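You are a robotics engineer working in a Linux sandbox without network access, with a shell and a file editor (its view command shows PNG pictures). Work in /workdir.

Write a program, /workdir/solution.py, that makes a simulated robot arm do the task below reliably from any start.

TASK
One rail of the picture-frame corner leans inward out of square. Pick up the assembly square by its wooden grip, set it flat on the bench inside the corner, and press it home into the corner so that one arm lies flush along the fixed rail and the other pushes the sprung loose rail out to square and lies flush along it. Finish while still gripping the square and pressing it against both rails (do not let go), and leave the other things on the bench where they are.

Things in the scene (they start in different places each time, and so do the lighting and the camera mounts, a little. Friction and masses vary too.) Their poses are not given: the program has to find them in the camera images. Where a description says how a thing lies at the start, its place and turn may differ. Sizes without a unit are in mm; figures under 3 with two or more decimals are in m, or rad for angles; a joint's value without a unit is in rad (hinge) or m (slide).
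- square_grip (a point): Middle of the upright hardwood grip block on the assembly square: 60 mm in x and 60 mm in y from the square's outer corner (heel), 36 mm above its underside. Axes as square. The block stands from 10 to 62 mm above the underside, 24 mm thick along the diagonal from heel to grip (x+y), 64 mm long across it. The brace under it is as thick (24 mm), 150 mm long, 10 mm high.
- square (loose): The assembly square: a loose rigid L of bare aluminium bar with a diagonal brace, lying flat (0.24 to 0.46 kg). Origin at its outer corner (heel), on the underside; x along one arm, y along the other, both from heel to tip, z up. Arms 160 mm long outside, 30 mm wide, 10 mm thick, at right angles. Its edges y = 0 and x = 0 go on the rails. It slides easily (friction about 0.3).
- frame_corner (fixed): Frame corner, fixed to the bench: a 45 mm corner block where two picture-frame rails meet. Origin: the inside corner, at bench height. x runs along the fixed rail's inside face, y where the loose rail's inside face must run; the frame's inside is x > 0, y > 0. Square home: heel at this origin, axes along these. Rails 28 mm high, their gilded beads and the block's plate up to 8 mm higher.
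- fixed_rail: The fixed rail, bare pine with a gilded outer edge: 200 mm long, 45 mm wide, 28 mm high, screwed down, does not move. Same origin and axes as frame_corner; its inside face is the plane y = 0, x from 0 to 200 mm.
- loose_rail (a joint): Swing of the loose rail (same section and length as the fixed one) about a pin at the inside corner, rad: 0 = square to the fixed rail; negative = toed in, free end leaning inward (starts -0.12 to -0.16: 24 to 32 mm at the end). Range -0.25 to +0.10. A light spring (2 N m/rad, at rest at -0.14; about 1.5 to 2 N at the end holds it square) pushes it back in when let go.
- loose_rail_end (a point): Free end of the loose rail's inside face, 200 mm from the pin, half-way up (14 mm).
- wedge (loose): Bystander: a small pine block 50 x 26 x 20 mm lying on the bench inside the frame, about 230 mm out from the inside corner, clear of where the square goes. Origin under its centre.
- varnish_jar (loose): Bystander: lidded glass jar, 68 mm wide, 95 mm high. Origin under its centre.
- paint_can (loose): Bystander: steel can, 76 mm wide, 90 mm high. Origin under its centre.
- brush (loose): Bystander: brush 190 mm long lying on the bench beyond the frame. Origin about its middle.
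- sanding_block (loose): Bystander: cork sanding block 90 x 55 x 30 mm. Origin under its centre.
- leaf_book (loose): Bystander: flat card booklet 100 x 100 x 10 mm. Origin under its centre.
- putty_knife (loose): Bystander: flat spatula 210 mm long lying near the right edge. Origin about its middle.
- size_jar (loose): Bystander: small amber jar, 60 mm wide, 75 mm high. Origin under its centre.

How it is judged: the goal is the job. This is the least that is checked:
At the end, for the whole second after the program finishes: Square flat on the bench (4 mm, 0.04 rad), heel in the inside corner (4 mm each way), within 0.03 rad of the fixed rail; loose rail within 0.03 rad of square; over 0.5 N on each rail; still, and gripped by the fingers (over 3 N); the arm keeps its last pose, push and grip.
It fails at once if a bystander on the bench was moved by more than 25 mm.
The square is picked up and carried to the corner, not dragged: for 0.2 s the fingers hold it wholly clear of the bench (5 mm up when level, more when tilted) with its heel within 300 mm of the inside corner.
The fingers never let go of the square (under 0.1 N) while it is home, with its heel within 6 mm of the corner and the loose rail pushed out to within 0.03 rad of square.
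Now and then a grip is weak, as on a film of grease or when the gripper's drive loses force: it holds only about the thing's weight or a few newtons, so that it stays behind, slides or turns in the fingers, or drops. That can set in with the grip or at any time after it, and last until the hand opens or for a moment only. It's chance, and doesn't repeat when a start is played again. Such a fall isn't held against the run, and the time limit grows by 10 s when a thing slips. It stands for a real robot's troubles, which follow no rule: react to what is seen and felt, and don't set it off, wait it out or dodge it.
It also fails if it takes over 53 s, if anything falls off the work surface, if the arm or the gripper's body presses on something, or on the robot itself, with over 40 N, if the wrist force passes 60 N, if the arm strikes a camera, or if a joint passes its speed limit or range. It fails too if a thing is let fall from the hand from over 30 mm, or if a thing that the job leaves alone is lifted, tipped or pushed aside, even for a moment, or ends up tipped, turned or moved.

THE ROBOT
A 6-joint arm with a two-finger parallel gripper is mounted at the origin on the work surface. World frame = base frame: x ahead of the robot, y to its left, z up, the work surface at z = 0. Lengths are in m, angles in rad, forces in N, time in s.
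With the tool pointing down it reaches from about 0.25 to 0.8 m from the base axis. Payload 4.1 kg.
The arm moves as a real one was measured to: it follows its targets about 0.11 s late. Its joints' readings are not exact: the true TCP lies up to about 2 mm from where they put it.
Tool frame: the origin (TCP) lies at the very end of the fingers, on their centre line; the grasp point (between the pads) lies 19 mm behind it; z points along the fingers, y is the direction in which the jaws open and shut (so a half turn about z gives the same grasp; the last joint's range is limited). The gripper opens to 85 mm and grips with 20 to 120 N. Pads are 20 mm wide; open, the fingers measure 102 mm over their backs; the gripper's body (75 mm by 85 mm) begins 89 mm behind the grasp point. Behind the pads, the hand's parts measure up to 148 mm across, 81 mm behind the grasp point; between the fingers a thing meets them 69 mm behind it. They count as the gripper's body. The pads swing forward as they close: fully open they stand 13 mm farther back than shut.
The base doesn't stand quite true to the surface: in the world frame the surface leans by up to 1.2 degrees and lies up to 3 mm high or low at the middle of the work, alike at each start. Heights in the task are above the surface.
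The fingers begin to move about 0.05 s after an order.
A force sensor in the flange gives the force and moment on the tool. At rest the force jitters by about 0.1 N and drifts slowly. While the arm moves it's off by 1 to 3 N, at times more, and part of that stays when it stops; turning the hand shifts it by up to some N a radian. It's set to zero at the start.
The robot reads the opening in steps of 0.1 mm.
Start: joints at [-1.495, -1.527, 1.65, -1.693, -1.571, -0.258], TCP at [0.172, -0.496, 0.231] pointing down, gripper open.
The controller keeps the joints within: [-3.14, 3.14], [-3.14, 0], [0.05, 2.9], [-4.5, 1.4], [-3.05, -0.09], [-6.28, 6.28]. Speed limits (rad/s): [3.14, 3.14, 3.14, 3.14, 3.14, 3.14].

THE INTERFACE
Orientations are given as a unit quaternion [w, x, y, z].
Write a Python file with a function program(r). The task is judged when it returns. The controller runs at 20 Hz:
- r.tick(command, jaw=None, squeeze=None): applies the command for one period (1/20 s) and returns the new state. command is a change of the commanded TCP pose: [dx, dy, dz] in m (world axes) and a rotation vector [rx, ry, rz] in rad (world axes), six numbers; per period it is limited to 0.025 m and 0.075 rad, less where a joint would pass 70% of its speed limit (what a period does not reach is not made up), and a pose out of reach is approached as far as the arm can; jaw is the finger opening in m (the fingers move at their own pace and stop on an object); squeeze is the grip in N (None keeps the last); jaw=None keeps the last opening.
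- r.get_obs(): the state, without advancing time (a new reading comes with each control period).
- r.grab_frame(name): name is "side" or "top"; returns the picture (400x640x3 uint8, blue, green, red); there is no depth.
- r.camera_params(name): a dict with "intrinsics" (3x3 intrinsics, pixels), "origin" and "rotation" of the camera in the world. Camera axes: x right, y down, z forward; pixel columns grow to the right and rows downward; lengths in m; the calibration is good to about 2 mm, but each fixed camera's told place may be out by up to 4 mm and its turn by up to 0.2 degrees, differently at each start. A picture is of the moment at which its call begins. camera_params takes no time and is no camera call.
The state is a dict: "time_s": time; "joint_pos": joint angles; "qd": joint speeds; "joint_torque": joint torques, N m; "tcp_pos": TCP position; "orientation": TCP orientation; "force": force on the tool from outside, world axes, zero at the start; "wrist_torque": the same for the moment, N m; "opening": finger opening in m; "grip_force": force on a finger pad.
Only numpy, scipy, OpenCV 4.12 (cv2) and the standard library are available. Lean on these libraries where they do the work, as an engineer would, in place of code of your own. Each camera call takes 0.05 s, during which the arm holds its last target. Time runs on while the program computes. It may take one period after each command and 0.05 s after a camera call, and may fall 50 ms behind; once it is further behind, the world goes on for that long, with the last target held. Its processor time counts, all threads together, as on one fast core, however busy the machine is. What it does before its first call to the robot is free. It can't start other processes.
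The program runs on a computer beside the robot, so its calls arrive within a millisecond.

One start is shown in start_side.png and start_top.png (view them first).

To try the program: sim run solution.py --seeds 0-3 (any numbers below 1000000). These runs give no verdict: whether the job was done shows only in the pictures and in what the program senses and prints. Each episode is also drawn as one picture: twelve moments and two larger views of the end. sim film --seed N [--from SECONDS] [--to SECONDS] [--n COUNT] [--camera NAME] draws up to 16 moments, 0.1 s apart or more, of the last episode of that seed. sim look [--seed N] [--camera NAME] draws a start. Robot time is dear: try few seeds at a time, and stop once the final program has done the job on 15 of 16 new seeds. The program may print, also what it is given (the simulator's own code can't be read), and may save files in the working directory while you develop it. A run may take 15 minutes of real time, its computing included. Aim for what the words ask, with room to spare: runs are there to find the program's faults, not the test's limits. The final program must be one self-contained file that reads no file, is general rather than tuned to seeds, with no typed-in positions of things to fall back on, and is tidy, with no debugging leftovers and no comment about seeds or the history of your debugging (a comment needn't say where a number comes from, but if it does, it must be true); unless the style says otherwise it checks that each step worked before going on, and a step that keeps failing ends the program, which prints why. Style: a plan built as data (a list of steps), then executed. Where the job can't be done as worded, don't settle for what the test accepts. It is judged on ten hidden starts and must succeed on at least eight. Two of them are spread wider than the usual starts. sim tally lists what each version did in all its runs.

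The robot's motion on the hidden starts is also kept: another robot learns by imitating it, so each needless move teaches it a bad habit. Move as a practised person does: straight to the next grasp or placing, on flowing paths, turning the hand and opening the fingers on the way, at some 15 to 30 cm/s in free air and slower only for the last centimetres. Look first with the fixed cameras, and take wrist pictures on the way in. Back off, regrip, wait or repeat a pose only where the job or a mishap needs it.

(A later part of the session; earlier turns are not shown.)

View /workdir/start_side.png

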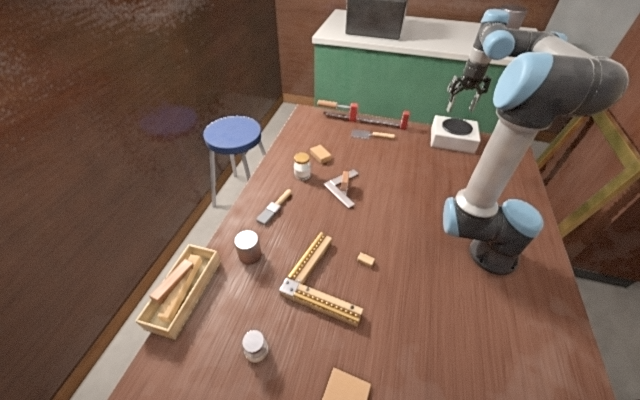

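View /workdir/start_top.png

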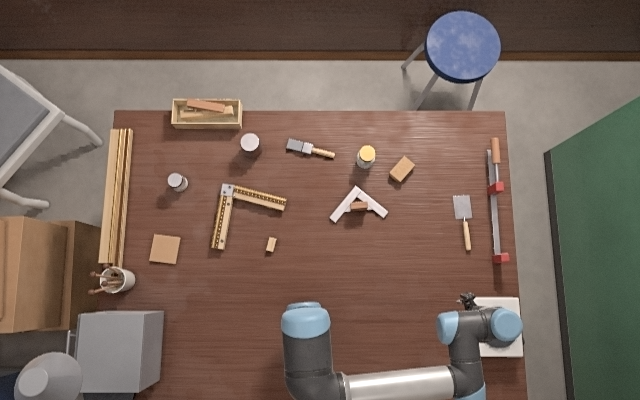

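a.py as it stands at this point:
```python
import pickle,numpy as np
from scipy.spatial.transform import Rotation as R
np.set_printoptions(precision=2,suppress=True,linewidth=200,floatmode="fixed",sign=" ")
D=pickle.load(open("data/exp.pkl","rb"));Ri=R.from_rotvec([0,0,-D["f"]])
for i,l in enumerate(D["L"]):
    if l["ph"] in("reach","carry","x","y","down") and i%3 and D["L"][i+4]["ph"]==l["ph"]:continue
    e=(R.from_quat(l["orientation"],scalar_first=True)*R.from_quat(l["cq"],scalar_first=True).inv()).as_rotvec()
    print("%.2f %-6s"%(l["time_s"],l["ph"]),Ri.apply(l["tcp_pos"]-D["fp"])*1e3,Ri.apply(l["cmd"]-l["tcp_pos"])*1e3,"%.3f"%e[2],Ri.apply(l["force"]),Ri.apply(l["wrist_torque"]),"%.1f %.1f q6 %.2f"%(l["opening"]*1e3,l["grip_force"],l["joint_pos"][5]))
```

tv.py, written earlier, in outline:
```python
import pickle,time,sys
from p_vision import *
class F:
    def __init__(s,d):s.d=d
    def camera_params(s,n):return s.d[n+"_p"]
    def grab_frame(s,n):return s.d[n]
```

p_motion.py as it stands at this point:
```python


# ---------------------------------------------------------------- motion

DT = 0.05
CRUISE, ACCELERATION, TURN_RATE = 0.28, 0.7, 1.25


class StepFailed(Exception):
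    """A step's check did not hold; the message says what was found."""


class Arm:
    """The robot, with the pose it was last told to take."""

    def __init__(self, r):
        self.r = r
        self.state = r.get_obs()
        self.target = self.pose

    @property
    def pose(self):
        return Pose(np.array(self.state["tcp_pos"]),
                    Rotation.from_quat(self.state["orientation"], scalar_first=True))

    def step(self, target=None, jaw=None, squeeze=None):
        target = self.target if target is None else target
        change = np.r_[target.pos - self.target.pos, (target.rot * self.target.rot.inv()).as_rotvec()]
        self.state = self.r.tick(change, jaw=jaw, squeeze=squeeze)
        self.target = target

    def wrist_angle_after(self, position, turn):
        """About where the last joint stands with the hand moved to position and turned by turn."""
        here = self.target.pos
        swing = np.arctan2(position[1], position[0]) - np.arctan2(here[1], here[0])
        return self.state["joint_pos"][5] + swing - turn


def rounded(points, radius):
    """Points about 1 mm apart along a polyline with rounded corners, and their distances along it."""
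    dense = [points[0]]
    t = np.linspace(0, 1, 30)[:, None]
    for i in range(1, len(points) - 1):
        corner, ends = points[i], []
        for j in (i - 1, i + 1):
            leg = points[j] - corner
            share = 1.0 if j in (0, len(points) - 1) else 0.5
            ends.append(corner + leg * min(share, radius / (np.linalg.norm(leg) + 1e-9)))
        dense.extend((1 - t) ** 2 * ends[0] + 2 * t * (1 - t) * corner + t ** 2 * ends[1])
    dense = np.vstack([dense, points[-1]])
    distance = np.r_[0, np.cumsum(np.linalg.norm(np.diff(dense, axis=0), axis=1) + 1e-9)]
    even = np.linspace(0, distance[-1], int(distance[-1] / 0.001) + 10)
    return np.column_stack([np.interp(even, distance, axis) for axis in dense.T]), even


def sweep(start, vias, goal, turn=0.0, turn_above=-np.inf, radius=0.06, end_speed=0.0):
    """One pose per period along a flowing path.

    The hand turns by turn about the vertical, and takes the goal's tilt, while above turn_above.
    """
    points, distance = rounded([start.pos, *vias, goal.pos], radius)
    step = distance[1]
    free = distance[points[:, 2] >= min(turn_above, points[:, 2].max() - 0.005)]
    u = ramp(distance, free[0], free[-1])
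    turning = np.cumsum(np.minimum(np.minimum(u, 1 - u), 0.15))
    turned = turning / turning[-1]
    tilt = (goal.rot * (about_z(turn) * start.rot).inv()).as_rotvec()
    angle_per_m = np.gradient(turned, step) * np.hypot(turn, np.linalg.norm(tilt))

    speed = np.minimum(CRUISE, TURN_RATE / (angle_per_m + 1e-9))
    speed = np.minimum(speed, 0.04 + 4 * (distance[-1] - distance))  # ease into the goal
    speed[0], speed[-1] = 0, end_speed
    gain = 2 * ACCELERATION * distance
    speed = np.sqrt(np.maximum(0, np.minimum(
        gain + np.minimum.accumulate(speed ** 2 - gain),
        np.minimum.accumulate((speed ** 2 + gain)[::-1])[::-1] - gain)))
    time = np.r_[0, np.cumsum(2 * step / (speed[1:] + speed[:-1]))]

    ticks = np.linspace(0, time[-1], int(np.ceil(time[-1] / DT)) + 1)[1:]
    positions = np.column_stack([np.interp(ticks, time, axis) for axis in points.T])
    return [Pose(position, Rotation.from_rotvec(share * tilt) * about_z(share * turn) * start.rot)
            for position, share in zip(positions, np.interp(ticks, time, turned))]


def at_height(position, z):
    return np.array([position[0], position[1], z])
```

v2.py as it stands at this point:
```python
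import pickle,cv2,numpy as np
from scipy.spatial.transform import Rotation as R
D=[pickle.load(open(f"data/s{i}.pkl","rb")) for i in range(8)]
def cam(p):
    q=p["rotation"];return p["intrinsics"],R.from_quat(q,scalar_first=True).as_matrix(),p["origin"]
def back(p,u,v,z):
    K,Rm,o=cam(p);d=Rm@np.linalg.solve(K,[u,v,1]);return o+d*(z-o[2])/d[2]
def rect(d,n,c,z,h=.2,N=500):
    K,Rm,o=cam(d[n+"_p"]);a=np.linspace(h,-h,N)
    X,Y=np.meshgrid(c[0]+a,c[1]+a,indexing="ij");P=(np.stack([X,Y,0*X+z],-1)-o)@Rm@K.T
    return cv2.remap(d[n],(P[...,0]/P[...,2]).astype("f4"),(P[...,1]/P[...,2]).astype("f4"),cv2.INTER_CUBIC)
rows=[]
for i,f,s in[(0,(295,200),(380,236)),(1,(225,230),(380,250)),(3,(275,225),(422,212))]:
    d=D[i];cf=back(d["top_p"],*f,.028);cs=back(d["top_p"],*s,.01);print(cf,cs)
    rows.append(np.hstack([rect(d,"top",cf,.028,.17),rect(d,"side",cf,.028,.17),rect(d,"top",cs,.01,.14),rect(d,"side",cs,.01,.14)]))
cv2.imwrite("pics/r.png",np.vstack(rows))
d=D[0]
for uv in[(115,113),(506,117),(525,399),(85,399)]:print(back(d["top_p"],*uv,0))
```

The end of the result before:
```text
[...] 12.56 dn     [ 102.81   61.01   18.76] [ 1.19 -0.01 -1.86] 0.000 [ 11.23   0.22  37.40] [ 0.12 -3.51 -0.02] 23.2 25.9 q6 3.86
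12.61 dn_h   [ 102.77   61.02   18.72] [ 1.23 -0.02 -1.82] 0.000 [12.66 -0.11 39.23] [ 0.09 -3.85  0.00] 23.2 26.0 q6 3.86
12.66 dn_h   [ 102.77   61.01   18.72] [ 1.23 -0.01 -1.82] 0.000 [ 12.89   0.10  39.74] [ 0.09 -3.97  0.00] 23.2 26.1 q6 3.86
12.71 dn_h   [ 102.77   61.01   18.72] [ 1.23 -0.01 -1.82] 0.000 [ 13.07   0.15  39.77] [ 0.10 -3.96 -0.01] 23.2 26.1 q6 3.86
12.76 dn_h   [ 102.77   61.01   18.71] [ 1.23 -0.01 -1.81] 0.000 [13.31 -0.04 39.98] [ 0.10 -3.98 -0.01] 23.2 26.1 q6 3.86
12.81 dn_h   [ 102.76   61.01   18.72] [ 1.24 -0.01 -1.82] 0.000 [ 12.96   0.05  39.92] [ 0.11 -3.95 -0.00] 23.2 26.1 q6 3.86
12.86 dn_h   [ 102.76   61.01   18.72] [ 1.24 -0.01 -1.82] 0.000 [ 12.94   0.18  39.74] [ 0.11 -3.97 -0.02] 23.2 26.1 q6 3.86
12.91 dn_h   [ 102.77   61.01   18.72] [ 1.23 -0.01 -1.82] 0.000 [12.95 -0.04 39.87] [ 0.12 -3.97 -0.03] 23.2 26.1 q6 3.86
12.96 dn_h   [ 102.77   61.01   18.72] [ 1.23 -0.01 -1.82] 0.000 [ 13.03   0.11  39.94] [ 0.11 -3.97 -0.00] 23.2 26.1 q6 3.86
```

```bash
cd /workdir; cat > p_task.py <<'E'


# ---------------------------------------------------------------- steps

JAW_OPEN = 0.065
CARRY_SQUEEZE, PRESS_SQUEEZE, FIRM_GRIP = 25.0, 45.0, 12.0
# The hand in the square's axes: pointing down, jaws along the diagonal, either way round.
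GRASPS = [Pose(at_height(GRIP_CENTRE, 0.023), about_z(yaw) * Rotation.from_rotvec([np.pi, 0, 0]))
          for yaw in (-np.pi / 4, 3 * np.pi / 4)]
TRAVEL_HEIGHT = 0.148                 # of the TCP: the carried square passes over the tallest jar
TURN_HEIGHT = 0.125
LANDING = np.array([0.044, 0.016, 0.0])  # the heel in the frame, clear of the toed-in rail
FEEL_HEIGHT = 0.030                   # a square that has slid in the fingers lands this much early
PRESS = np.array([13.0, 13.0, 6.0])   # N on the loose rail, the fixed rail and the bench
MEETING = np.array([10.0, 5.0])       # N: more than sliding takes, so a rail has stopped the square
GIVE = np.array([3e-4, 3e-4, 1.5e-4])  # m/s per N of force error
TWIST, TWIST_GIVE = 0.15, 0.04        # N m on the hand when flush; rad/s per N m of error


class Job:
    """What the steps share."""

    def __init__(self, r):
        self.r = r
        self.arm = Arm(r)
        self.views = None             # top and side pictures
        self.frame = None             # pose of the frame corner
        self.square = None            # pose of the square when last seen
        self.grasp = None             # pose of the hand on the square
        self.free_load = None         # force and twist with the square hanging free at the landing

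    def hand_for(self, heel):
        """The hand's pose with the square lined up with the frame, its heel at this place in it."""
        return self.frame @ Pose(heel, Rotation.identity()) @ self.grasp


def levelled(pose):
    return Pose(pose.pos, about_z(pose.yaw))


def look(job):
    job.views = [View(job.r, name) for name in ("top", "side")]


def find_frame(job):
    _, pine = job.views[0].material_maps(RAIL_HEIGHT)
    contrast, rough = FRAME_SILHOUETTE.search(pine)
    seen = fit(job.views, rough, RAIL_REST)
    if contrast < 0.25 or seen.support < 0.6 or abs(seen.swing - RAIL_REST) > 0.08:
        raise Fault("frame not seen", f"contrast {contrast:.2f}, edge support {seen.support:.2f}")
    job.frame = levelled(seen.pose)


def find_square(job):
    metal, _ = job.views[0].material_maps(ARM_HEIGHT)
    contrast, rough = SQUARE_SILHOUETTE.search(metal)
    from_above = fit(job.views[:1], rough).pose
    seen = fit(job.views, from_above, reaches=(2.5, 2))
    job.square = levelled(seen.pose)
    if job.grasp is not None:  # once handled, it may have come to lie aslant on something
        aslant = max((fit(job.views, Pose(from_above.pos + rise * UP, from_above.rot),
                          flat=False, reaches=(6, 4, 3, 2)) for rise in (0, 0.015, 0.03)),
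                     key=lambda sighting: sighting.support)
        raised = aslant.pose.apply(GRIP_CENTRE)[2] - GRIP_CENTRE[2]
        if aslant.support >= seen.support - 0.05 and (aslant.pose.tilt > 0.08 or raised > 0.015):
            seen, job.square = aslant, aslant.pose
    if contrast < 0.3 or seen.support < 0.6:
        raise Fault("square not seen", f"contrast {contrast:.2f}, edge support {seen.support:.2f}")


def reach(job):
    arm = job.arm

    def turn_to(grasp):
        return wrap((job.square @ grasp).yaw - arm.target.yaw)

    def cost(grasp):
        whole_turn = turn_to(grasp) + wrap(job.frame.yaw - job.square.yaw)
        return abs(arm.wrist_angle_after(job.frame.pos, whole_turn)) > WRIST_RANGE, abs(turn_to(grasp))

    job.grasp = min(GRASPS, key=cost)
    goal = job.square @ job.grasp
    above = goal.apply([0, 0, goal.pos[2] - TRAVEL_HEIGHT])
    arm.follow(sweep(arm.target, [above], goal, turn_to(job.grasp), turn_above=0.11, radius=0.08), jaw=JAW_OPEN)


def grip(job):
    arm = job.arm
    arm.move_jaw(0.0, CARRY_SQUEEZE)
    if not arm.has_block:
        raise Fault("square not held", f"the fingers closed to {1000 * arm.state['opening']:.0f} mm")
    if arm.state["grip_force"] < FIRM_GRIP:
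        raise Fault("grip weak", f"{arm.state['grip_force']:.1f} N on the pads")


def carry(job):
    arm = job.arm
    start, goal = arm.target, job.hand_for(LANDING + FEEL_HEIGHT * UP)
    vias = [at_height(start.pos, TRAVEL_HEIGHT), at_height(goal.pos, TRAVEL_HEIGHT)]
    arm.follow(sweep(start, vias, goal, wrap(goal.yaw - start.yaw), TURN_HEIGHT, end_speed=0.025), loaded=True)


def set_down(job):
    """Lower the square until the bench bears it firmly, which also lays it flat."""
    arm = job.arm
    bench = job.hand_for(LANDING).pos[2]
    free = [arm.load]
    while True:
        if not arm.has_block:
            raise Fault("square not held", "it left the fingers over the landing")
        job.free_load = np.median(free[-12:], axis=0)
        borne = (arm.load - job.free_load)[2]
        height = arm.pose.pos[2] - bench
        if borne > 9:
            break
        if height < (-0.010 if borne > 3 else -0.016):
            raise Fault("square slid", "the hand sank without the bench bearing it")
        if borne > 3:
            speed = 0.005
        else:
            speed = np.interp(height, [0, 0.008, FEEL_HEIGHT], [0.012, 0.02, 0.025])
            free.append(arm.load)
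        arm.nudge(-speed * DT * UP)
    arm.nudge(max(0, arm.pose.pos[2] - arm.target.pos[2]) * UP)  # take back the target's lead
    if height > 0.006:
        raise Fault("square slid", f"it landed {1000 * height:.0f} mm early")


def press_home(job):
    """Slide to the fixed rail and along it into the corner, then settle at the pressing force."""
    arm, axes = job.arm, job.frame.rot
    home = job.hand_for(np.zeros(3))
    met = np.zeros(2, bool)
    steady, weak = [], 0
    for tick in range(int(9 / DT)):
        load = arm.load - job.free_load
        force, twist = axes.inv().apply(load[:3]), load[3]
        gap = axes.inv().apply(arm.target.pos - home.pos)
        weak = weak + 1 if arm.state["grip_force"] < FIRM_GRIP or not arm.has_block else 0
        if weak >= 3:
            raise Fault("grip gave way", f"{arm.state['grip_force']:.1f} N on the pads while pressing")
        if gap.min() < -0.018:
            raise Fault("square not home", "the hand went past the corner")

        wanted = PRESS * [1, np.interp(gap[0], [0.003, 0.015], [1, 0.5]), 1]
        on_force = met.all() and not weak and np.all(np.abs(force - wanted) < [1.5, 1.5, 2.5])
        steady = steady[-4:] + [arm.pose.pos] if on_force else []
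        if len(steady) == 5 and np.ptp(steady, axis=0).max() < 1.5e-4:
            if gap[:2].max() > 0.012:
                raise Fault("square not home", f"it stopped {1000 * gap[:2].max():.0f} mm short")
            print(f"Square home and held: {force[0]:.1f} N towards the loose rail, "
                  f"{force[1]:.1f} N towards the fixed rail, grip {arm.state['grip_force']:.0f} N.")
            return

        velocity = np.clip(GIVE * (force - wanted), -0.008, 0.008)
        seek = np.interp(gap[:2], [0.005, 0.022], [0.008, 0.055]) * ramp(tick, -1, 4)
        meeting = ~met & (force[:2] > np.where(gap[:2] < 0.012, MEETING, 15))
        met |= meeting
        velocity[:2] = np.select([meeting, met], [seek, velocity[:2]], -seek)
        yaw_rate = TWIST_GIVE * np.clip(twist - TWIST, -0.6, 0.6) if force[1] > MEETING[1] else 0
        arm.nudge(axes.apply(velocity) * DT, yaw_rate * DT, PRESS_SQUEEZE if met.any() else None)
    raise Fault("square not home", "the pressing force did not settle")


def back_out(job):
    """Slide the square back to the landing, where the sprung rail cannot push it."""
    arm = job.arm
    landing = job.hand_for(LANDING)
    arm.follow(sweep(arm.target, [], Pose(at_height(landing.pos, arm.target.pos[2] + 0.001), landing.rot)),
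               guarded=False)


def release(job):
    job.arm.move_jaw(JAW_OPEN)
    if job.arm.state["opening"] < JAW_OPEN - 0.015:
        raise Fault("fingers stuck", "they did not open")


def reseat(job):
    """Bring the open fingers back to their place on the square lying at the landing."""
    job.arm.follow(sweep(job.arm.target, [], job.hand_for(LANDING)))


def stand_clear(job):
    """Rise and swing to the right, out of both cameras' lines of sight to the square."""
    arm = job.arm
    start = arm.target
    bearing = np.arctan2(start.pos[1], start.pos[0])
    swing = max(-0.32 / np.linalg.norm(start.pos[:2]), min(0, -1.45 - bearing))
    above = at_height(start.pos, max(start.pos[2], 0.2))
    goal = Pose(about_z(swing).apply(above), about_z(swing) * start.rot)
    arm.follow(sweep(start, [above], goal, swing, TURN_HEIGHT), jaw=JAW_OPEN, guarded=False)


# ---------------------------------------------------------------- plan

PLAN = [look, find_frame, find_square, reach, grip, carry, set_down, press_home]

# Fault: the steps that put it right, and where PLAN is taken up again (None: at the failed step).
REMEDIES = {
    "frame not seen": ([look], None),
    "square not seen": ([stand_clear, look], None),
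    "hand blocked": ([stand_clear, look], find_square),
    "grip weak": ([release], None),
    "square not held": ([release, stand_clear, look], find_square),
    "square dropped": ([stand_clear, look], find_square),
    "square blocked": ([], carry),
    "square slid": ([release, reseat, grip], press_home),
    "grip gave way": ([back_out, release, reseat, grip], press_home),
    "square not home": ([back_out, release, stand_clear, look], find_square),
    "fingers stuck": ([], None),
}
MAX_FAILURES = 3  # of any one step


def program(r):
    job = Job(r)
    steps, failures = list(PLAN), Counter()
    while steps:
        step = steps[0]
        try:
            step(job)
            steps.pop(0)
        except Fault as fault:
            kind, detail = fault.args
            print(f"{step.__name__}: {kind} ({detail}).")
            failures[step] += 1
            if failures[step] == MAX_FAILURES:
                print(f"Giving up: {step.__name__} failed {MAX_FAILURES} times.")
                return
            remedy, resume = REMEDIES[kind]
            steps = remedy + (steps if resume is None else PLAN[PLAN.index(resume):])
E
python3 - <<'E'
s=open("p_motion.py").read()
s=s.replace('''CRUISE, ACCELERATION, TURN_RATE = 0.28, 0.7, 1.25


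class StepFailed(Exception):
    """A step's check did not hold; the message says what was found."""
''','''CRUISE, ACCELERATION = 0.28, 0.7
TURN_RATE, WRIST_RATE, WRIST_RANGE = 1.25, 1.85, 5.8
BUMP = 14.0                           # N of change within a few periods: the hand has met something


class Fault(Exception):
    """A step's check did not hold: Fault(kind, detail), the kind being a key of REMEDIES."""
''')
s=s.replace('''    def step(self,''','''    @property
    def load(self):
        """The force on the hand and, fourth, the moment about the vertical."""
        return np.r_[self.state["force"], self.state["wrist_torque"][2]]

    @property
    def has_block(self):
        return abs(self.state["opening"] - 2 * GRIP_HALF[0]) < 0.008

    def step(self,''')
s=s.replace('''    def wrist_angle_after''','''    def nudge(self, shift, turn=0.0, squeeze=None):
        self.step(Pose(self.target.pos + shift, about_z(turn) * self.target.rot), squeeze=squeeze)

    def move_jaw(self, jaw, squeeze=None):
        """Open or close the fingers until they stand still."""
        for tick in range(30):
            before = self.state["opening"]
            self.step(jaw=jaw, squeeze=squeeze)
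            if tick >= 3 and abs(self.state["opening"] - before) < 3e-4:
                return

    def follow(self, path, jaw=None, loaded=False, guarded=True):
        """Run along a path; stop if something is in the way or, when loaded, the square is lost."""
        forces = [self.state["force"]]
        for target in path:
            stride = target.pos - self.target.pos
            self.step(target, jaw)
            forces = forces[-3:] + [self.state["force"]]
            if guarded and np.linalg.norm(forces[-1] - forces[0]) > BUMP:
                for _ in range(3):
                    self.nudge(-1.5 * stride)
                raise Fault("square blocked" if loaded else "hand blocked", "it met something on the way")
            if loaded and self.state["opening"] < GRIP_HALF[0]:
                for share in (0.8, 0.6, 0.4, 0.2):
                    self.nudge(share * stride)
                raise Fault("square dropped", "the fingers are empty")

    def wrist_angle_after''')
s=s.replace('''    speed = np.minimum(CRUISE, TURN_RATE / (angle_per_m + 1e-9))
    speed = np.minimum(speed, 0.04 + 4 * (distance[-1] - distance))  # ease into the goal
''','''    bearing = np.arctan2(points[:, 1], points[:, 0])
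    wrist_per_m = np.abs(np.gradient(bearing - turn * turned, step))
    bend = np.linalg.norm(np.gradient(np.gradient(points, step, axis=0), step, axis=0), axis=1)

    speed = np.min([TURN_RATE / (angle_per_m + 1e-9),
                    WRIST_RATE / (wrist_per_m + 1e-9),
                    np.sqrt(2 * ACCELERATION / (bend + 1e-9)),
                    0.04 + 4 * (distance[-1] - distance)], axis=0).clip(max=CRUISE)  # the last eases into the goal
''').replace("np.linalg.norm(tilt))\n\n    bearing","np.linalg.norm(tilt))\n    bearing").replace("np.linspace(0, 1, 30)","np.linspace(0, 1, 200)")
s=s.replace('''    u = ramp(distance, free[0], free[-1])
''','''    u = ramp(distance, free[0] - step, free[-1] + step)
''')
open("p_motion.py","w").write(s)
E
cat p_vision.py p_motion.py p_task.py > solution.py
cat > p_dev.py <<'E'

import pickle
_program=program
INJECT=None
class Proxy:
    def __init__(s,r): s.r=r; s.L=[]; s.ph=""; s.n=0; s.pics=[]; s.done=False; s.left=0
    def __getattr__(s,k): return getattr(s.r,k)
    def grab_frame(s,n):
        im=s.r.grab_frame(n); s.pics.append((n,im)); return im
    def tick(s,c,jaw=None,squeeze=None):
        s.n+=1
        if INJECT: c,jaw=INJECT(s,c,jaw)
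        st=s.r.tick(c,jaw=jaw,squeeze=squeeze); s.L.append(dict(st,ph=s.ph)); return st
def program(r):
    p=Proxy(r); import sys
    names={f.__name__ for f in PLAN}|{"back_out","release","reseat","stand_clear"}
    t=p.tick
    def tick(c,jaw=None,squeeze=None):
        f=sys._getframe()
        while f.f_code.co_name not in names: f=f.f_back
        if p.ph!=f.f_code.co_name: p.n=0
        p.ph=f.f_code.co_name; p.job=f.f_locals["job"]
        return t(c,jaw,squeeze)
    p.tick=tick
    _program(p); j=p.job
    T=p.L[-1]["time_s"]
    for n in("top","side"):p.grab_frame(n)
    p.ph="after"
    for i in range(18):t(np.zeros(6))
    h=j.hand_for(np.zeros(3));Ri=j.frame.rot.inv();np.set_printoptions(precision=1,suppress=True)
    tag="%.5f"%r.camera_params("top")["origin"][0]
    print(tag,"T %.1f"%T,"gap",Ri.apply(j.arm.pose.pos-h.pos)*1e3,"yaw %.3f"%wrap(j.arm.pose.yaw-h.yaw),"F after 1s",Ri.apply(p.L[-1]["force"]-j.free_load[:3]),"Mz %.2f"%(p.L[-1]["wrist_torque"][2]-j.free_load[3]))
    pickle.dump(dict(L=p.L,f=j.frame.yaw,fp=j.frame.pos,f0=j.free_load,pics=p.pics,top_p=r.camera_params("top"),side_p=r.camera_params("side")),open("data/r_%s.pkl"%tag,"wb"))
E
cat > a.py <<'E'
import pickle,numpy as np,sys
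from scipy.spatial.transform import Rotation as R
np.set_printoptions(precision=2,suppress=True,linewidth=200,floatmode="fixed",sign=" ")
D=pickle.load(open(f"data/r_{sys.argv[1]}.pkl","rb"));Ri=R.from_rotvec([0,0,-D["f"]])
for l in D["L"][::int(sys.argv[4]) if len(sys.argv)>4 else 1]:
    if not float(sys.argv[2])<=l["time_s"]<=float(sys.argv[3]):continue
    x=(Ri*R.from_quat(l["orientation"],scalar_first=True)).apply([1,0,0])
    print("%.2f %-8s"%(l["time_s"],l["ph"][:8]),Ri.apply(l["tcp_pos"]-D["fp"])*1e3,"%.3f"%np.arctan2(x[1],x[0]),Ri.apply(l["force"]-D["f0"][:3]),"%.2f"%(l["wrist_torque"][2]-D["f0"][3]),"%.1f %.1f"%(l["opening"]*1e3,l["grip_force"]))
E
cat solution.py p_dev.py > dev.py; sim run dev.py --seeds 1-4; python3 a.py 0.27275 6.5 11
```

```text
seed 1: ran (12.68 s, 0.13 s of it while the program computed)
  peaks (forces smoothed over 0.04 s; joint_speed as a share of its limit): {'wrist_N': 21.83, 'joint_speed': 0.55}
  printed:
    Square home and held: 12.0 N towards the loose rail, 12.8 N towards the fixed rail, grip 47 N.
    0.27275 T 10.4 gap [-0.7 -0.4 -2.2] yaw -0.000 F after 1s [12.  12.9  8. ] Mz 0.18
seed 2: ran (12.84 s, 0.19 s of it while the program computed)
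  peaks (forces smoothed over 0.04 s; joint_speed as a share of its limit): {'wrist_N': 20.44, 'joint_speed': 0.31}
  printed:
    Square home and held: 12.4 N towards the loose rail, 12.7 N towards the fixed rail, grip 45 N.
    0.26881 T 10.5 gap [ 2.4  0.9 -1.6] yaw 0.010 F after 1s [12.4 12.7  7.1] Mz 0.21
seed 3: ran (14.39 s, 0.14 s of it while the program computed)
  peaks (forces smoothed over 0.04 s; joint_speed as a share of its limit): {'wrist_N': 16.78, 'joint_speed': 0.55}
  printed:
    Square home and held: 11.7 N towards the loose rail, 11.8 N towards the fixed rail, grip 47 N.
    0.29864 T 12.1 gap [ 2.7 -4.1 -3.9] yaw 0.006 F after 1s [11.8 11.9  5.9] Mz 0.30
seed 4: ran (13.33 s, 0.13 s of it while the program computed)
  peaks (forces smoothed over 0.04 s; joint_speed as a share of its limit): {'wrist_N': 22.07, 'joint_speed': 0.3}
  printed:
    Square home and held: 12.4 N towards the loose rail, 12.4 N towards the fixed rail, grip 52 N.
    0.28793 T 11.0 gap [-2.4  1.3 -2.6] yaw 0.005 F after 1s [12.4 12.6  7.7] Mz 0.17
seed 1 drawn, picture: /workdir/pics/film_14_1.png
seed 2 drawn, picture: /workdir/pics/film_14_2.png
seed 3 drawn, picture: /workdir/pics/film_14_3.png
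seed 4 drawn, picture: /workdir/pics/film_14_4.png
4 run
6.53 set_down [ 104.26   76.01   44.10] 2.356 [-0.46 -0.11 -0.33] 0.00 23.0 25.2
6.58 set_down [ 104.25   76.01   42.93] 2.356 [-0.36 -0.12 -0.06] -0.00 23.0 25.2
6.63 set_down [ 104.25   76.01   41.77] 2.356 [-0.70 -0.02 -0.10] -0.00 23.0 25.2
6.68 set_down [ 104.25   76.01   40.62] 2.356 [-0.02  0.05 -0.22] -0.02 23.0 25.2
6.73 set_down [ 104.25   76.01   39.48] 2.356 [ 0.01  0.25  0.17] 0.02 23.0 25.2
6.78 set_down [ 104.25   76.01   38.36] 2.356 [-0.11 -0.16 -0.22] 0.00 23.0 25.2
6.83 set_down [ 104.25   76.01   37.25] 2.356 [-0.33 -0.33 -0.63] 0.01 23.0 25.2
6.88 set_down [ 104.25   76.01   36.16] 2.356 [-0.62 -0.37 -0.29] 0.00 23.0 25.2
6.93 set_down [ 104.26   76.01   35.07] 2.356 [-0.23 -0.38 -0.32] 0.00 23.0 25.2
6.98 set_down [ 104.25   76.01   34.01] 2.356 [-0.55 -0.02 -0.23] -0.00 23.0 25.2
7.03 set_down [ 104.25   76.01   32.95] 2.356 [-0.81  0.11 -0.21] 0.00 23.0 25.2
7.08 set_down [ 104.25   76.01   31.90] 2.356 [-0.33  0.19  0.19] -0.01 23.0 25.2
7.13 set_down [ 104.26   76.01   30.87] 2.356 [-0.07 -0.22  0.31] 0.01 23.0 25.2
7.18 set_down [ 104.25   76.01   29.85] 2.356 [ 0.27 -0.05 -0.55] -0.00 23.0 25.2
7.23 set_down [ 104.25   76.01   28.84] 2.356 [-0.14  0.36 -0.34] -0.00 23.0 25.2
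7.28 set_down [ 104.26   76.01   27.86] 2.356 [-0.19  0.40 -0.30] 0.00 23.0 25.2
7.33 set_down [ 104.26   76.01   26.92] 2.356 [ 0.08 -0.04 -0.03] -0.01 23.0 25.2
7.38 set_down [ 104.26   76.01   26.03] 2.356 [ 0.06  0.18  0.10] -0.01 23.0 25.2
7.43 set_down [ 104.26   76.01   25.19] 2.356 [-0.24 -0.02  0.15] 0.00 23.0 25.2
7.48 set_down [ 104.26   76.01   24.40] 2.356 [ 0.05 -0.17 -0.01] -0.01 23.0 25.2
7.53 set_down [ 104.26   76.01   23.64] 2.356 [ 0.14 -0.08 -0.44] 0.00 23.0 25.2
7.58 set_down [ 104.27   76.01   22.93] 2.356 [ 0.13  0.00  0.01] 0.00 23.0 25.2
7.63 set_down [ 104.24   76.01   22.28] 2.356 [-0.51 -0.01  1.45] 0.01 23.0 25.4
7.68 set_down [ 104.12   76.02   21.76] 2.356 [-0.86  0.92  3.93] 0.01 23.0 25.7
7.73 set_down [ 104.01   76.02   21.27] 2.356 [-1.25 -0.79  7.42] 0.00 23.0 26.0
7.78 set_down [ 103.87   75.94   21.07] 2.356 [ 2.30 -1.07 15.19] -0.00 23.0 26.2
7.83 set_down [ 103.79   75.90   21.02] 2.356 [ 3.56 -1.23 17.47] -0.04 23.0 26.2
7.88 press_ho [ 103.87   75.92   21.13] 2.356 [  1.77   0.12  10.12] 0.00 23.0 25.9
7.93 press_ho [ 103.77   75.84   21.18] 2.356 [ 1.03  1.15  6.74] 0.01 23.0 25.7
7.98 press_ho [ 103.19   75.45   21.19] 2.356 [ 0.90  1.26  5.52] 0.01 23.0 25.7
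8.03 press_ho [ 102.09   74.70   21.18] 2.356 [ 1.07  0.71  4.55] 0.01 23.0 25.7
8.08 press_ho [ 100.44   73.67   21.18] 2.356 [ 1.17  0.56  4.33] 0.02 23.0 25.7
8.13 press_ho [ 98.27  72.43  21.10] 2.356 [ 0.50  0.31  3.17] 0.00 23.0 25.6
8.18 press_ho [ 95.75  71.13  21.09] 2.356 [ 0.31  0.40  2.40] 0.02 23.0 25.6
8.23 press_ho [ 93.09  69.93  21.06] 2.356 [ 0.61 -0.43  1.90] 0.00 23.0 25.6
8.28 press_ho [ 90.37  68.86  21.03] 2.356 [ 1.22 -0.07  2.84] -0.02 23.0 25.6
8.33 press_ho [ 87.63  67.93  21.00] 2.356 [ 0.77  0.43  2.73] -0.00 23.0 25.6
8.38 press_ho [ 84.93  67.14  20.95] 2.356 [ 2.06  0.20  3.68] -0.08 23.0 25.6
8.43 press_ho [ 82.22  66.45  20.92] 2.356 [ 1.23 -0.10  2.86] -0.08 23.0 25.6
8.48 press_ho [ 79.63  65.85  20.90] 2.356 [ 1.22  0.07  3.04] -0.10 23.0 25.6
8.53 press_ho [ 77.31  65.34  20.93] 2.356 [ 2.10  0.10  3.71] -0.11 23.0 25.6
8.58 press_ho [ 75.27  64.91  20.90] 2.356 [ 2.08  0.12  4.46] -0.14 23.0 25.6
8.63 press_ho [ 73.50  64.50  20.88] 2.356 [ 2.49  0.04  5.05] -0.14 23.0 25.6
8.68 press_ho [ 71.98  64.09  20.85] 2.356 [ 2.42  0.55  4.61] -0.15 23.0 25.6
8.73 press_ho [ 70.66  63.71  20.84] 2.356 [ 2.22  0.74  4.55] -0.16 23.0 25.6
8.78 press_ho [ 69.53  63.32  20.83] 2.356 [ 2.40  0.42  4.68] -0.16 23.0 25.6
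8.83 press_ho [ 68.55  62.92  20.81] 2.356 [ 2.78  0.78  5.24] -0.17 23.0 25.6
8.88 press_ho [ 67.71  62.53  20.80] 2.356 [ 2.97  0.92  5.16] -0.19 23.0 25.6
8.93 press_ho [ 66.99  62.14  20.79] 2.356 [ 3.11  0.85  4.71] -0.18 23.0 25.6
8.98 press_ho [ 66.36  61.75  20.78] 2.356 [ 2.90  0.78  4.78] -0.19 23.0 25.6
9.03 press_ho [ 65.82  61.36  20.77] 2.356 [ 2.59  1.47  4.66] -0.19 23.0 25.6
9.08 press_ho [ 65.35  60.96  20.77] 2.356 [ 2.59  1.45  4.83] -0.20 23.0 25.6
9.13 press_ho [ 64.92  60.58  20.76] 2.356 [ 2.94  1.64  4.95] -0.20 23.0 25.6
9.18 press_ho [ 64.55  60.29  20.73] 2.356 [ 3.22  3.45  5.56] -0.12 23.0 25.5
9.23 press_ho [ 64.19  60.06  20.69] 2.356 [ 3.75  4.75  5.96] -0.02 23.0 25.5
9.28 press_ho [ 63.84  59.85  20.66] 2.356 [ 4.28  6.18  6.01] 0.07 23.0 25.5
9.33 press_ho [ 63.34  59.69  20.73] 2.356 [ 5.12  8.09  8.05] 0.13 22.2 46.9
9.38 press_ho [ 63.05  59.70  20.72] 2.356 [ 6.98  8.17  8.62] 0.15 22.2 47.1
9.43 press_ho [ 62.69  59.70  20.72] 2.356 [ 6.82  8.15  8.52] 0.15 22.2 47.1
9.48 press_ho [ 62.31  59.69  20.73] 2.356 [ 6.80  8.40  8.26] 0.16 22.2 47.1
9.53 press_ho [ 61.93  59.68  20.72] 2.356 [ 7.14  8.86  8.00] 0.16 22.2 47.0
9.58 press_ho [ 61.55  59.67  20.72] 2.356 [ 7.21  9.10  8.18] 0.16 22.2 47.0
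9.63 press_ho [ 61.16  59.65  20.73] 2.356 [ 7.08  9.65  7.86] 0.14 22.2 47.0
9.68 press_ho [ 60.78  59.64  20.72] 2.356 [  7.30  10.16   7.94] 0.14 22.2 47.0
9.73 press_ho [ 60.39  59.63  20.72] 2.355 [  7.46  10.40   8.16] 0.17 22.2 47.0
9.78 press_ho [ 60.01  59.62  20.73] 2.355 [  7.77  10.92   7.98] 0.15 22.2 47.0
9.83 press_ho [ 59.62  59.61  20.73] 2.355 [  7.95  11.08   7.87] 0.15 22.2 47.0
9.88 press_ho [ 59.35  59.61  20.71] 2.355 [ 12.80  11.79  11.75] 0.18 22.2 47.5
9.93 press_ho [ 59.23  59.62  20.71] 2.356 [ 15.93  12.31  13.90] 0.20 22.2 47.8
9.98 press_ho [ 59.22  59.61  20.73] 2.356 [ 14.52  12.38  11.92] 0.19 22.2 47.6
10.03 press_ho [ 59.23  59.61  20.74] 2.356 [ 13.03  12.53  10.04] 0.22 22.2 47.3
10.08 press_ho [ 59.25  59.62  20.75] 2.356 [ 12.12  12.61   9.22] 0.19 22.2 47.1
10.13 press_ho [ 59.26  59.62  20.75] 2.356 [ 12.07  12.43   8.53] 0.21 22.2 47.1
10.18 press_ho [ 59.26  59.61  20.76] 2.356 [ 11.65  12.33   8.26] 0.18 22.2 47.1
10.23 press_ho [ 59.26  59.61  20.77] 2.356 [ 11.80  12.58   8.14] 0.18 22.2 47.1
10.28 press_ho [ 59.25  59.61  20.78] 2.356 [ 11.69  12.62   7.81] 0.18 22.2 47.1
10.33 press_ho [ 59.26  59.60  20.78] 2.356 [ 11.94  12.57   7.76] 0.18 22.2 47.1
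10.38 press_ho [ 59.25  59.60  20.78] 2.356 [ 12.00  12.76   7.95] 0.18 22.2 47.1
10.53 after    [ 59.25  59.60  20.79] 2.356 [ 12.08  12.91   7.71] 0.16 22.2 47.1
10.58 after    [ 59.25  59.60  20.79] 2.356 [ 12.21  12.94   7.98] 0.19 22.2 47.1
10.63 after    [ 59.25  59.60  20.78] 2.356 [ 12.22  12.67   7.87] 0.18 22.2 47.1
10.68 after    [ 59.26  59.60  20.78] 2.356 [ 12.37  12.80   7.92] 0.18 22.2 47.1
10.73 after    [ 59.25  59.60  20.78] 2.356 [ 12.22  12.81   7.97] 0.17 22.2 47.1
10.78 after    [ 59.25  59.59  20.78] 2.356 [ 12.16  12.53   7.76] 0.17 22.2 47.1
10.83 after    [ 59.25  59.60  20.79] 2.356 [ 12.20  13.06   7.65] 0.18 22.2 47.1
10.88 after    [ 59.26  59.60  20.78] 2.356 [ 12.02  12.99   8.06] 0.17 22.2 47.1
10.93 after    [ 59.25  59.60  20.79] 2.356 [ 12.46  12.93   7.88] 0.19 22.2 47.1
10.98 after    [ 59.25  59.60  20.79] 2.356 [ 12.26  12.78   7.93] 0.19 22.2 47.1
```

```bash
cd /workdir; cat > ends.py <<'E'
import pickle,cv2,numpy as np,sys,glob,os
from solution import *
from tv import F
fs=sorted(glob.glob("data/r_*.pkl"),key=os.path.getmtime)[-int(sys.argv[1]):];T=[]
for fn in fs:
    D=pickle.load(open(fn,"rb"));d=dict(D["pics"][-2:],top_p=D["top_p"],side_p=D["side_p"]);P=Pose(D["fp"],about_z(D["f"]))
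    for n in("top","side"):
        v=View(F(d),n);a=np.arange(-.07,.23,.00075);X,Y=np.meshgrid(a,a,indexing="ij")
        uv=v.project(P.apply(np.c_[X.ravel(),Y.ravel(),0*X.ravel()+.028])).reshape(*X.shape,2).astype("f4")
        im=cv2.remap(v.image,uv,None,cv2.INTER_CUBIC).clip(0,255).astype("u1");im[93,93::6]=im[93::6,93]=(0,255,0)
        cv2.putText(im,fn[7:-4],(5,395),0,.5,(0,255,255));T.append(im)
while len(T)%4:T.append(0*im)
cv2.imwrite("pics/r.png",np.vstack([np.hstack(T[i:i+4]) for i in range(0,len(T),4)]))
E
python3 ends.py 4
cat > p_inj.py <<'E'
def INJECT(s,c,jaw):
    tag="%.5f"%s.r.camera_params("top")["origin"][0];j=s.job
    if s.left:
        s.left-=1
        return c,(0.0 if s.left==0 else jaw)
    if s.done or j.frame is None: return c,jaw
    p=j.frame.inv().apply(j.arm.pose.pos)
    go={"0.27578":s.ph=="carry" and p[1]<.5,"0.26823":s.ph=="carry" and p[1]<.17,"0.25957":s.ph=="set_down" and p[2]<.042}.get(tag)
    if go: s.done=True;s.left=3;return c,.04
    if tag=="0.27102" and s.ph=="press_home" and p[0]<.072: s.done=True;return c,.0255
    return c,jaw
E
cat solution.py p_dev.py p_inj.py > inj.py; sim run inj.py --seeds 5-7;  sim run inj.py --seeds 0
```

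View /workdir/pics/r.png

```text
seed 5: ran (18.12 s, 0.42 s of it while the program computed)
  peaks (forces smoothed over 0.04 s; joint_speed as a share of its limit): {'wrist_N': 23.4, 'joint_speed': 0.26}
  printed:
    carry: square dropped (the fingers are empty).
    Square home and held: 12.6 N towards the loose rail, 12.3 N towards the fixed rail, grip 46 N.
    0.27578 T 15.8 gap [-1.2 -1.2 -0.3] yaw 0.003 F after 1s [12.7 12.1  7.4] Mz 0.16
seed 6: ran (18.32 s, 0.32 s of it while the program computed)
  peaks (forces smoothed over 0.04 s; joint_speed as a share of its limit): {'wrist_N': 22.58, 'joint_speed': 0.26}
  printed:
    carry: square dropped (the fingers are empty).
    Square home and held: 12.0 N towards the loose rail, 12.7 N towards the fixed rail, grip 45 N.
    0.26823 T 16.0 gap [-1.8  1.8  0. ] yaw 0.007 F after 1s [12.1 12.4  7.9] Mz 0.16
seed 7: ran (19.87 s, 0.42 s of it while the program computed)
  peaks (forces smoothed over 0.04 s; joint_speed as a share of its limit): {'wrist_N': 22.22, 'joint_speed': 0.33}
  printed:
    set_down: square not held (it left the fingers over the landing).
    Square home and held: 11.8 N towards the loose rail, 12.9 N towards the fixed rail, grip 46 N.
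    0.25957 T 17.6 gap [-1.   2.9  3.2] yaw 0.004 F after 1s [12.1 12.9  7.7] Mz 0.17
seed 5 drawn, picture: /workdir/pics/film_17_5.png
seed 6 drawn, picture: /workdir/pics/film_17_6.png
seed 7 drawn, picture: /workdir/pics/film_17_7.png
3 run
seed 0: ran (14.76 s, 0.21 s of it while the program computed)
  peaks (forces smoothed over 0.04 s; joint_speed as a share of its limit): {'wrist_N': 18.48, 'joint_speed': 0.45}
  printed:
    press_home: grip gave way (2.2 N on the pads while pressing).
    Square home and held: 12.3 N towards the loose rail, 12.3 N towards the fixed rail, grip 45 N.
    0.27102 T 12.5 gap [ 0.8 -0.4  0.4] yaw 0.005 F after 1s [12.2 12.3  7.9] Mz 0.18
seed 0 drawn, picture: /workdir/pics/film_18_0.png
1 run
```

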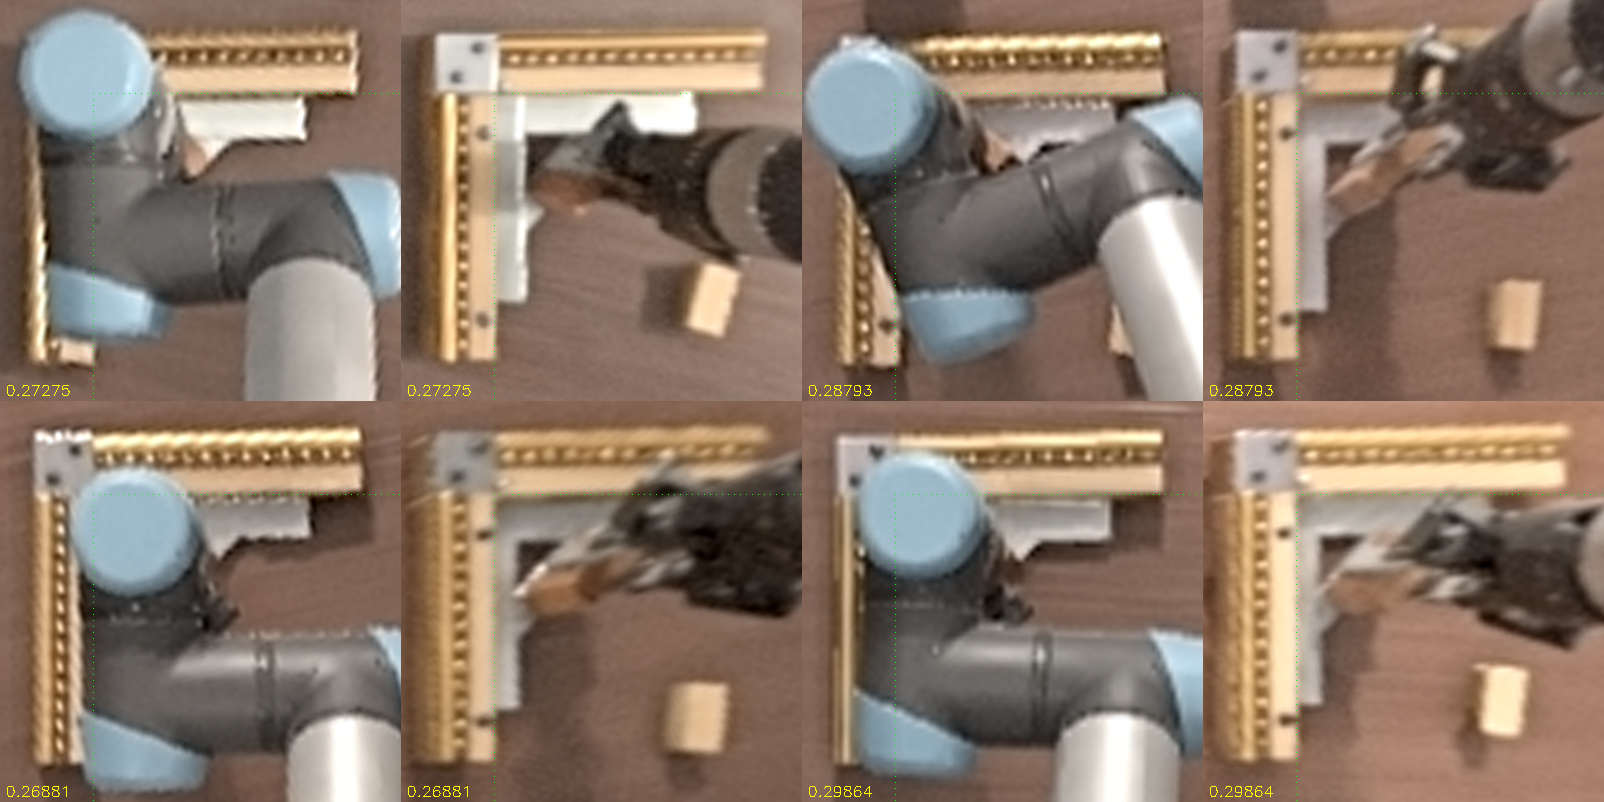

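```bash
cd /workdir; cat > rl.py <<'E'
import pickle,sys
from solution import *
from tv import F,crop
rows=[]
for t in sys.argv[1:]:
    D=pickle.load(open(f"data/r_{t}.pkl","rb"))
    for k in range(2,len(D["pics"])-2,2):
        d=dict(D["pics"][k:k+2],top_p=D["top_p"],side_p=D["side_p"])
        class J: grasp=1; views=[View(F(d),n) for n in("top","side")]
        try: find_square(J)
        except Fault as e: print(e)
        print(t,J.square.apply(GRIP_CENTRE),J.square.tilt,SQUARE_SILHOUETTE.search(J.views[0].material_maps(.01)[0])[0])
        d0=dict(D["pics"][:2],top_p=D["top_p"],side_p=D["side_p"]);P=J.square.apply(SQUARE_OUTLINE.points)
        rows.append(np.hstack([crop(v,P,4,60) for v in [View(F(d0),"top")]+J.views]))
cv2.imwrite("pics/r.png",np.vstack(rows))
E
python3 rl.py 0.27578 0.26823 0.25957; python3 a.py 0.25957 6 16 4
```

View /workdir/pics/r.png

```text
0.27578 [ 0.4 -0.1  0. ] 0.0 0.8265494108200073
0.26823 [0.4 0.2 0. ] 0.0 0.7881268858909607
0.25957 [0.4 0.2 0. ] 0.0 0.8363534808158875
6.17 set_down [ 104.30   76.10   48.94] 2.356 [ 0.02 -0.54 -0.09] 0.01 23.0 26.4
6.38 set_down [ 104.29   76.10   44.10] 2.356 [ 0.26 -0.18  0.27] 0.02 23.0 26.4
6.58 set_down [ 104.15   76.05   39.60] 2.356 [-0.39 -0.32  4.73] 0.01 29.0 0.0
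6.78 release  [ 104.03   76.01   37.35] 2.356 [-0.32 -0.22  4.54] 0.02 40.0 0.0
6.97 release  [ 104.00   76.00   37.30] 2.356 [-0.47 -0.36  4.93] 0.02 64.9 0.0
7.17 stand_cl [ 104.15   76.05   39.04] 2.356 [-0.32 -0.53  3.82] 0.02 65.0 0.0
7.38 stand_cl [ 104.15   76.06   60.13] 2.356 [ 0.40 -0.43  3.30] 0.02 65.0 0.0
7.58 stand_cl [ 103.76   75.92  107.22] 2.356 [-0.37 -0.55  3.64] 0.00 65.0 0.0
7.78 stand_cl [ 102.54   79.86  162.17] 2.321 [-0.89 -1.76  4.42] 0.02 65.0 0.0
7.97 stand_cl [  93.92  113.27  196.12] 2.215 [ 0.16 -0.67  6.89] 0.02 65.0 0.0
8.18 stand_cl [  80.68  166.22  200.18] 2.092 [ 0.58 -0.27  3.07] 0.01 65.0 0.0
8.38 stand_cl [  66.93  220.26  200.24] 1.967 [-0.41  0.42  2.13] -0.02 65.0 0.0
8.57 stand_cl [  53.21  274.30  200.19] 1.843 [-1.00 -0.28  4.55] -0.03 65.0 0.0
8.78 stand_cl [  39.98  326.56  200.20] 1.724 [-1.19  2.27  4.78] -0.01 65.0 0.0
8.97 stand_cl [  31.52  360.63  200.14] 1.671 [-1.64  0.74  4.25] 0.01 65.0 0.0
9.18 stand_cl [  27.56  376.46  200.20] 1.661 [-1.32  1.31  3.65] 0.00 65.0 0.0
9.68 reach    [  27.74  375.65  199.42] 1.662 [-1.30  2.03  4.49] 0.01 65.0 0.0
9.88 reach    [  34.18  349.71  195.03] 1.691 [-2.07  2.01  4.38] -0.01 65.0 0.0
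10.07 reach    [  46.15  301.79  186.97] 1.805 [-0.03  0.98  2.96] -0.00 65.0 0.0
10.28 reach    [  59.40  249.37  178.11] 1.941 [-0.85  0.88  3.54] -0.00 65.0 0.0
10.47 reach    [  72.63  196.91  169.24] 2.077 [-1.02  1.38  3.09] 0.00 65.0 0.0
10.68 reach    [  85.86  144.55  159.80] 2.214 [ 0.43 -0.08  5.43] 0.02 65.0 0.0
10.88 reach    [  97.44   98.02  135.86] 2.337 [ 0.28 -0.85  5.00] -0.00 65.0 0.0
11.07 reach    [ 103.42   75.39   88.66] 2.368 [-0.58 -1.39  3.60] -0.01 65.0 0.0
11.28 reach    [ 104.46   73.12   49.38] 2.369 [-0.16 -0.08  4.28] 0.01 65.0 0.0
11.47 reach    [ 104.46   73.10   30.14] 2.369 [-0.33 -0.05  4.10] 0.01 65.0 0.0
11.68 grip     [ 104.45   73.09   24.10] 2.369 [-0.51  0.23  4.28] 0.01 51.6 0.0
11.88 grip     [ 104.23   73.00   24.08] 2.369 [  1.71   0.75  12.91] -0.03 22.9 26.9
12.07 carry    [ 104.72   73.18   25.46] 2.369 [-0.63 -0.09  1.21] -0.00 22.9 26.1
12.28 carry    [ 104.83   73.23   45.56] 2.369 [-0.64 -0.03 -1.81] -0.00 22.9 26.0
12.47 carry    [ 104.39   73.10   90.76] 2.369 [ 0.55  0.71  0.21] 0.00 22.9 26.0
12.68 carry    [ 104.17   73.41  132.28] 2.367 [-0.33 -1.07  0.82] 0.01 22.9 26.1
12.88 carry    [ 104.00   74.82  144.59] 2.362 [ 0.05 -0.61  1.35] 0.01 22.9 26.1
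13.07 carry    [ 103.88   75.75  120.09] 2.357 [-0.33  0.33  1.57] 0.02 22.9 26.1
13.28 carry    [ 104.32   76.10   81.78] 2.356 [-0.47  0.16 -0.93] 0.01 22.9 26.1
13.47 carry    [ 104.39   76.14   60.63] 2.356 [-0.52 -0.12 -0.47] 0.01 22.9 26.1
13.68 set_down [ 104.32   76.11   51.56] 2.356 [-0.29  0.37 -0.14] -0.01 22.9 26.1
13.88 set_down [ 104.29   76.10   46.48] 2.356 [ 0.04 -0.16  0.04] 0.01 22.9 26.1
14.07 set_down [ 104.29   76.10   41.75] 2.356 [-0.24  0.06 -0.03] 0.03 22.9 26.1
14.28 set_down [ 104.29   76.09   37.25] 2.356 [ 0.28  0.21  0.43] 0.00 22.9 26.1
14.47 set_down [ 104.29   76.09   32.94] 2.356 [-0.13  0.16  0.05] -0.01 22.9 26.1
14.68 set_down [ 104.29   76.10   28.83] 2.356 [ 0.23  0.01 -0.16] 0.00 22.9 26.1
14.88 set_down [ 103.66   75.85   26.14] 2.356 [  6.38   1.20  30.42] -0.01 22.9 28.1
15.07 press_ho [ 102.13   74.72   26.41] 2.356 [ 0.77  0.61  3.62] -0.00 22.9 26.1
15.28 press_ho [ 93.14  69.99  26.30] 2.356 [ 0.50  0.29  1.92] 0.01 22.9 26.1
15.47 press_ho [ 82.23  66.54  26.16] 2.356 [ 1.45 -0.26  2.97] -0.06 22.9 26.1
15.68 press_ho [ 73.53  64.54  26.10] 2.356 [ 2.35  0.46  4.49] -0.14 22.9 26.1
15.88 press_ho [ 68.68  63.27  26.01] 2.356 [ 4.92  5.02  8.73] 0.13 22.9 26.5
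```

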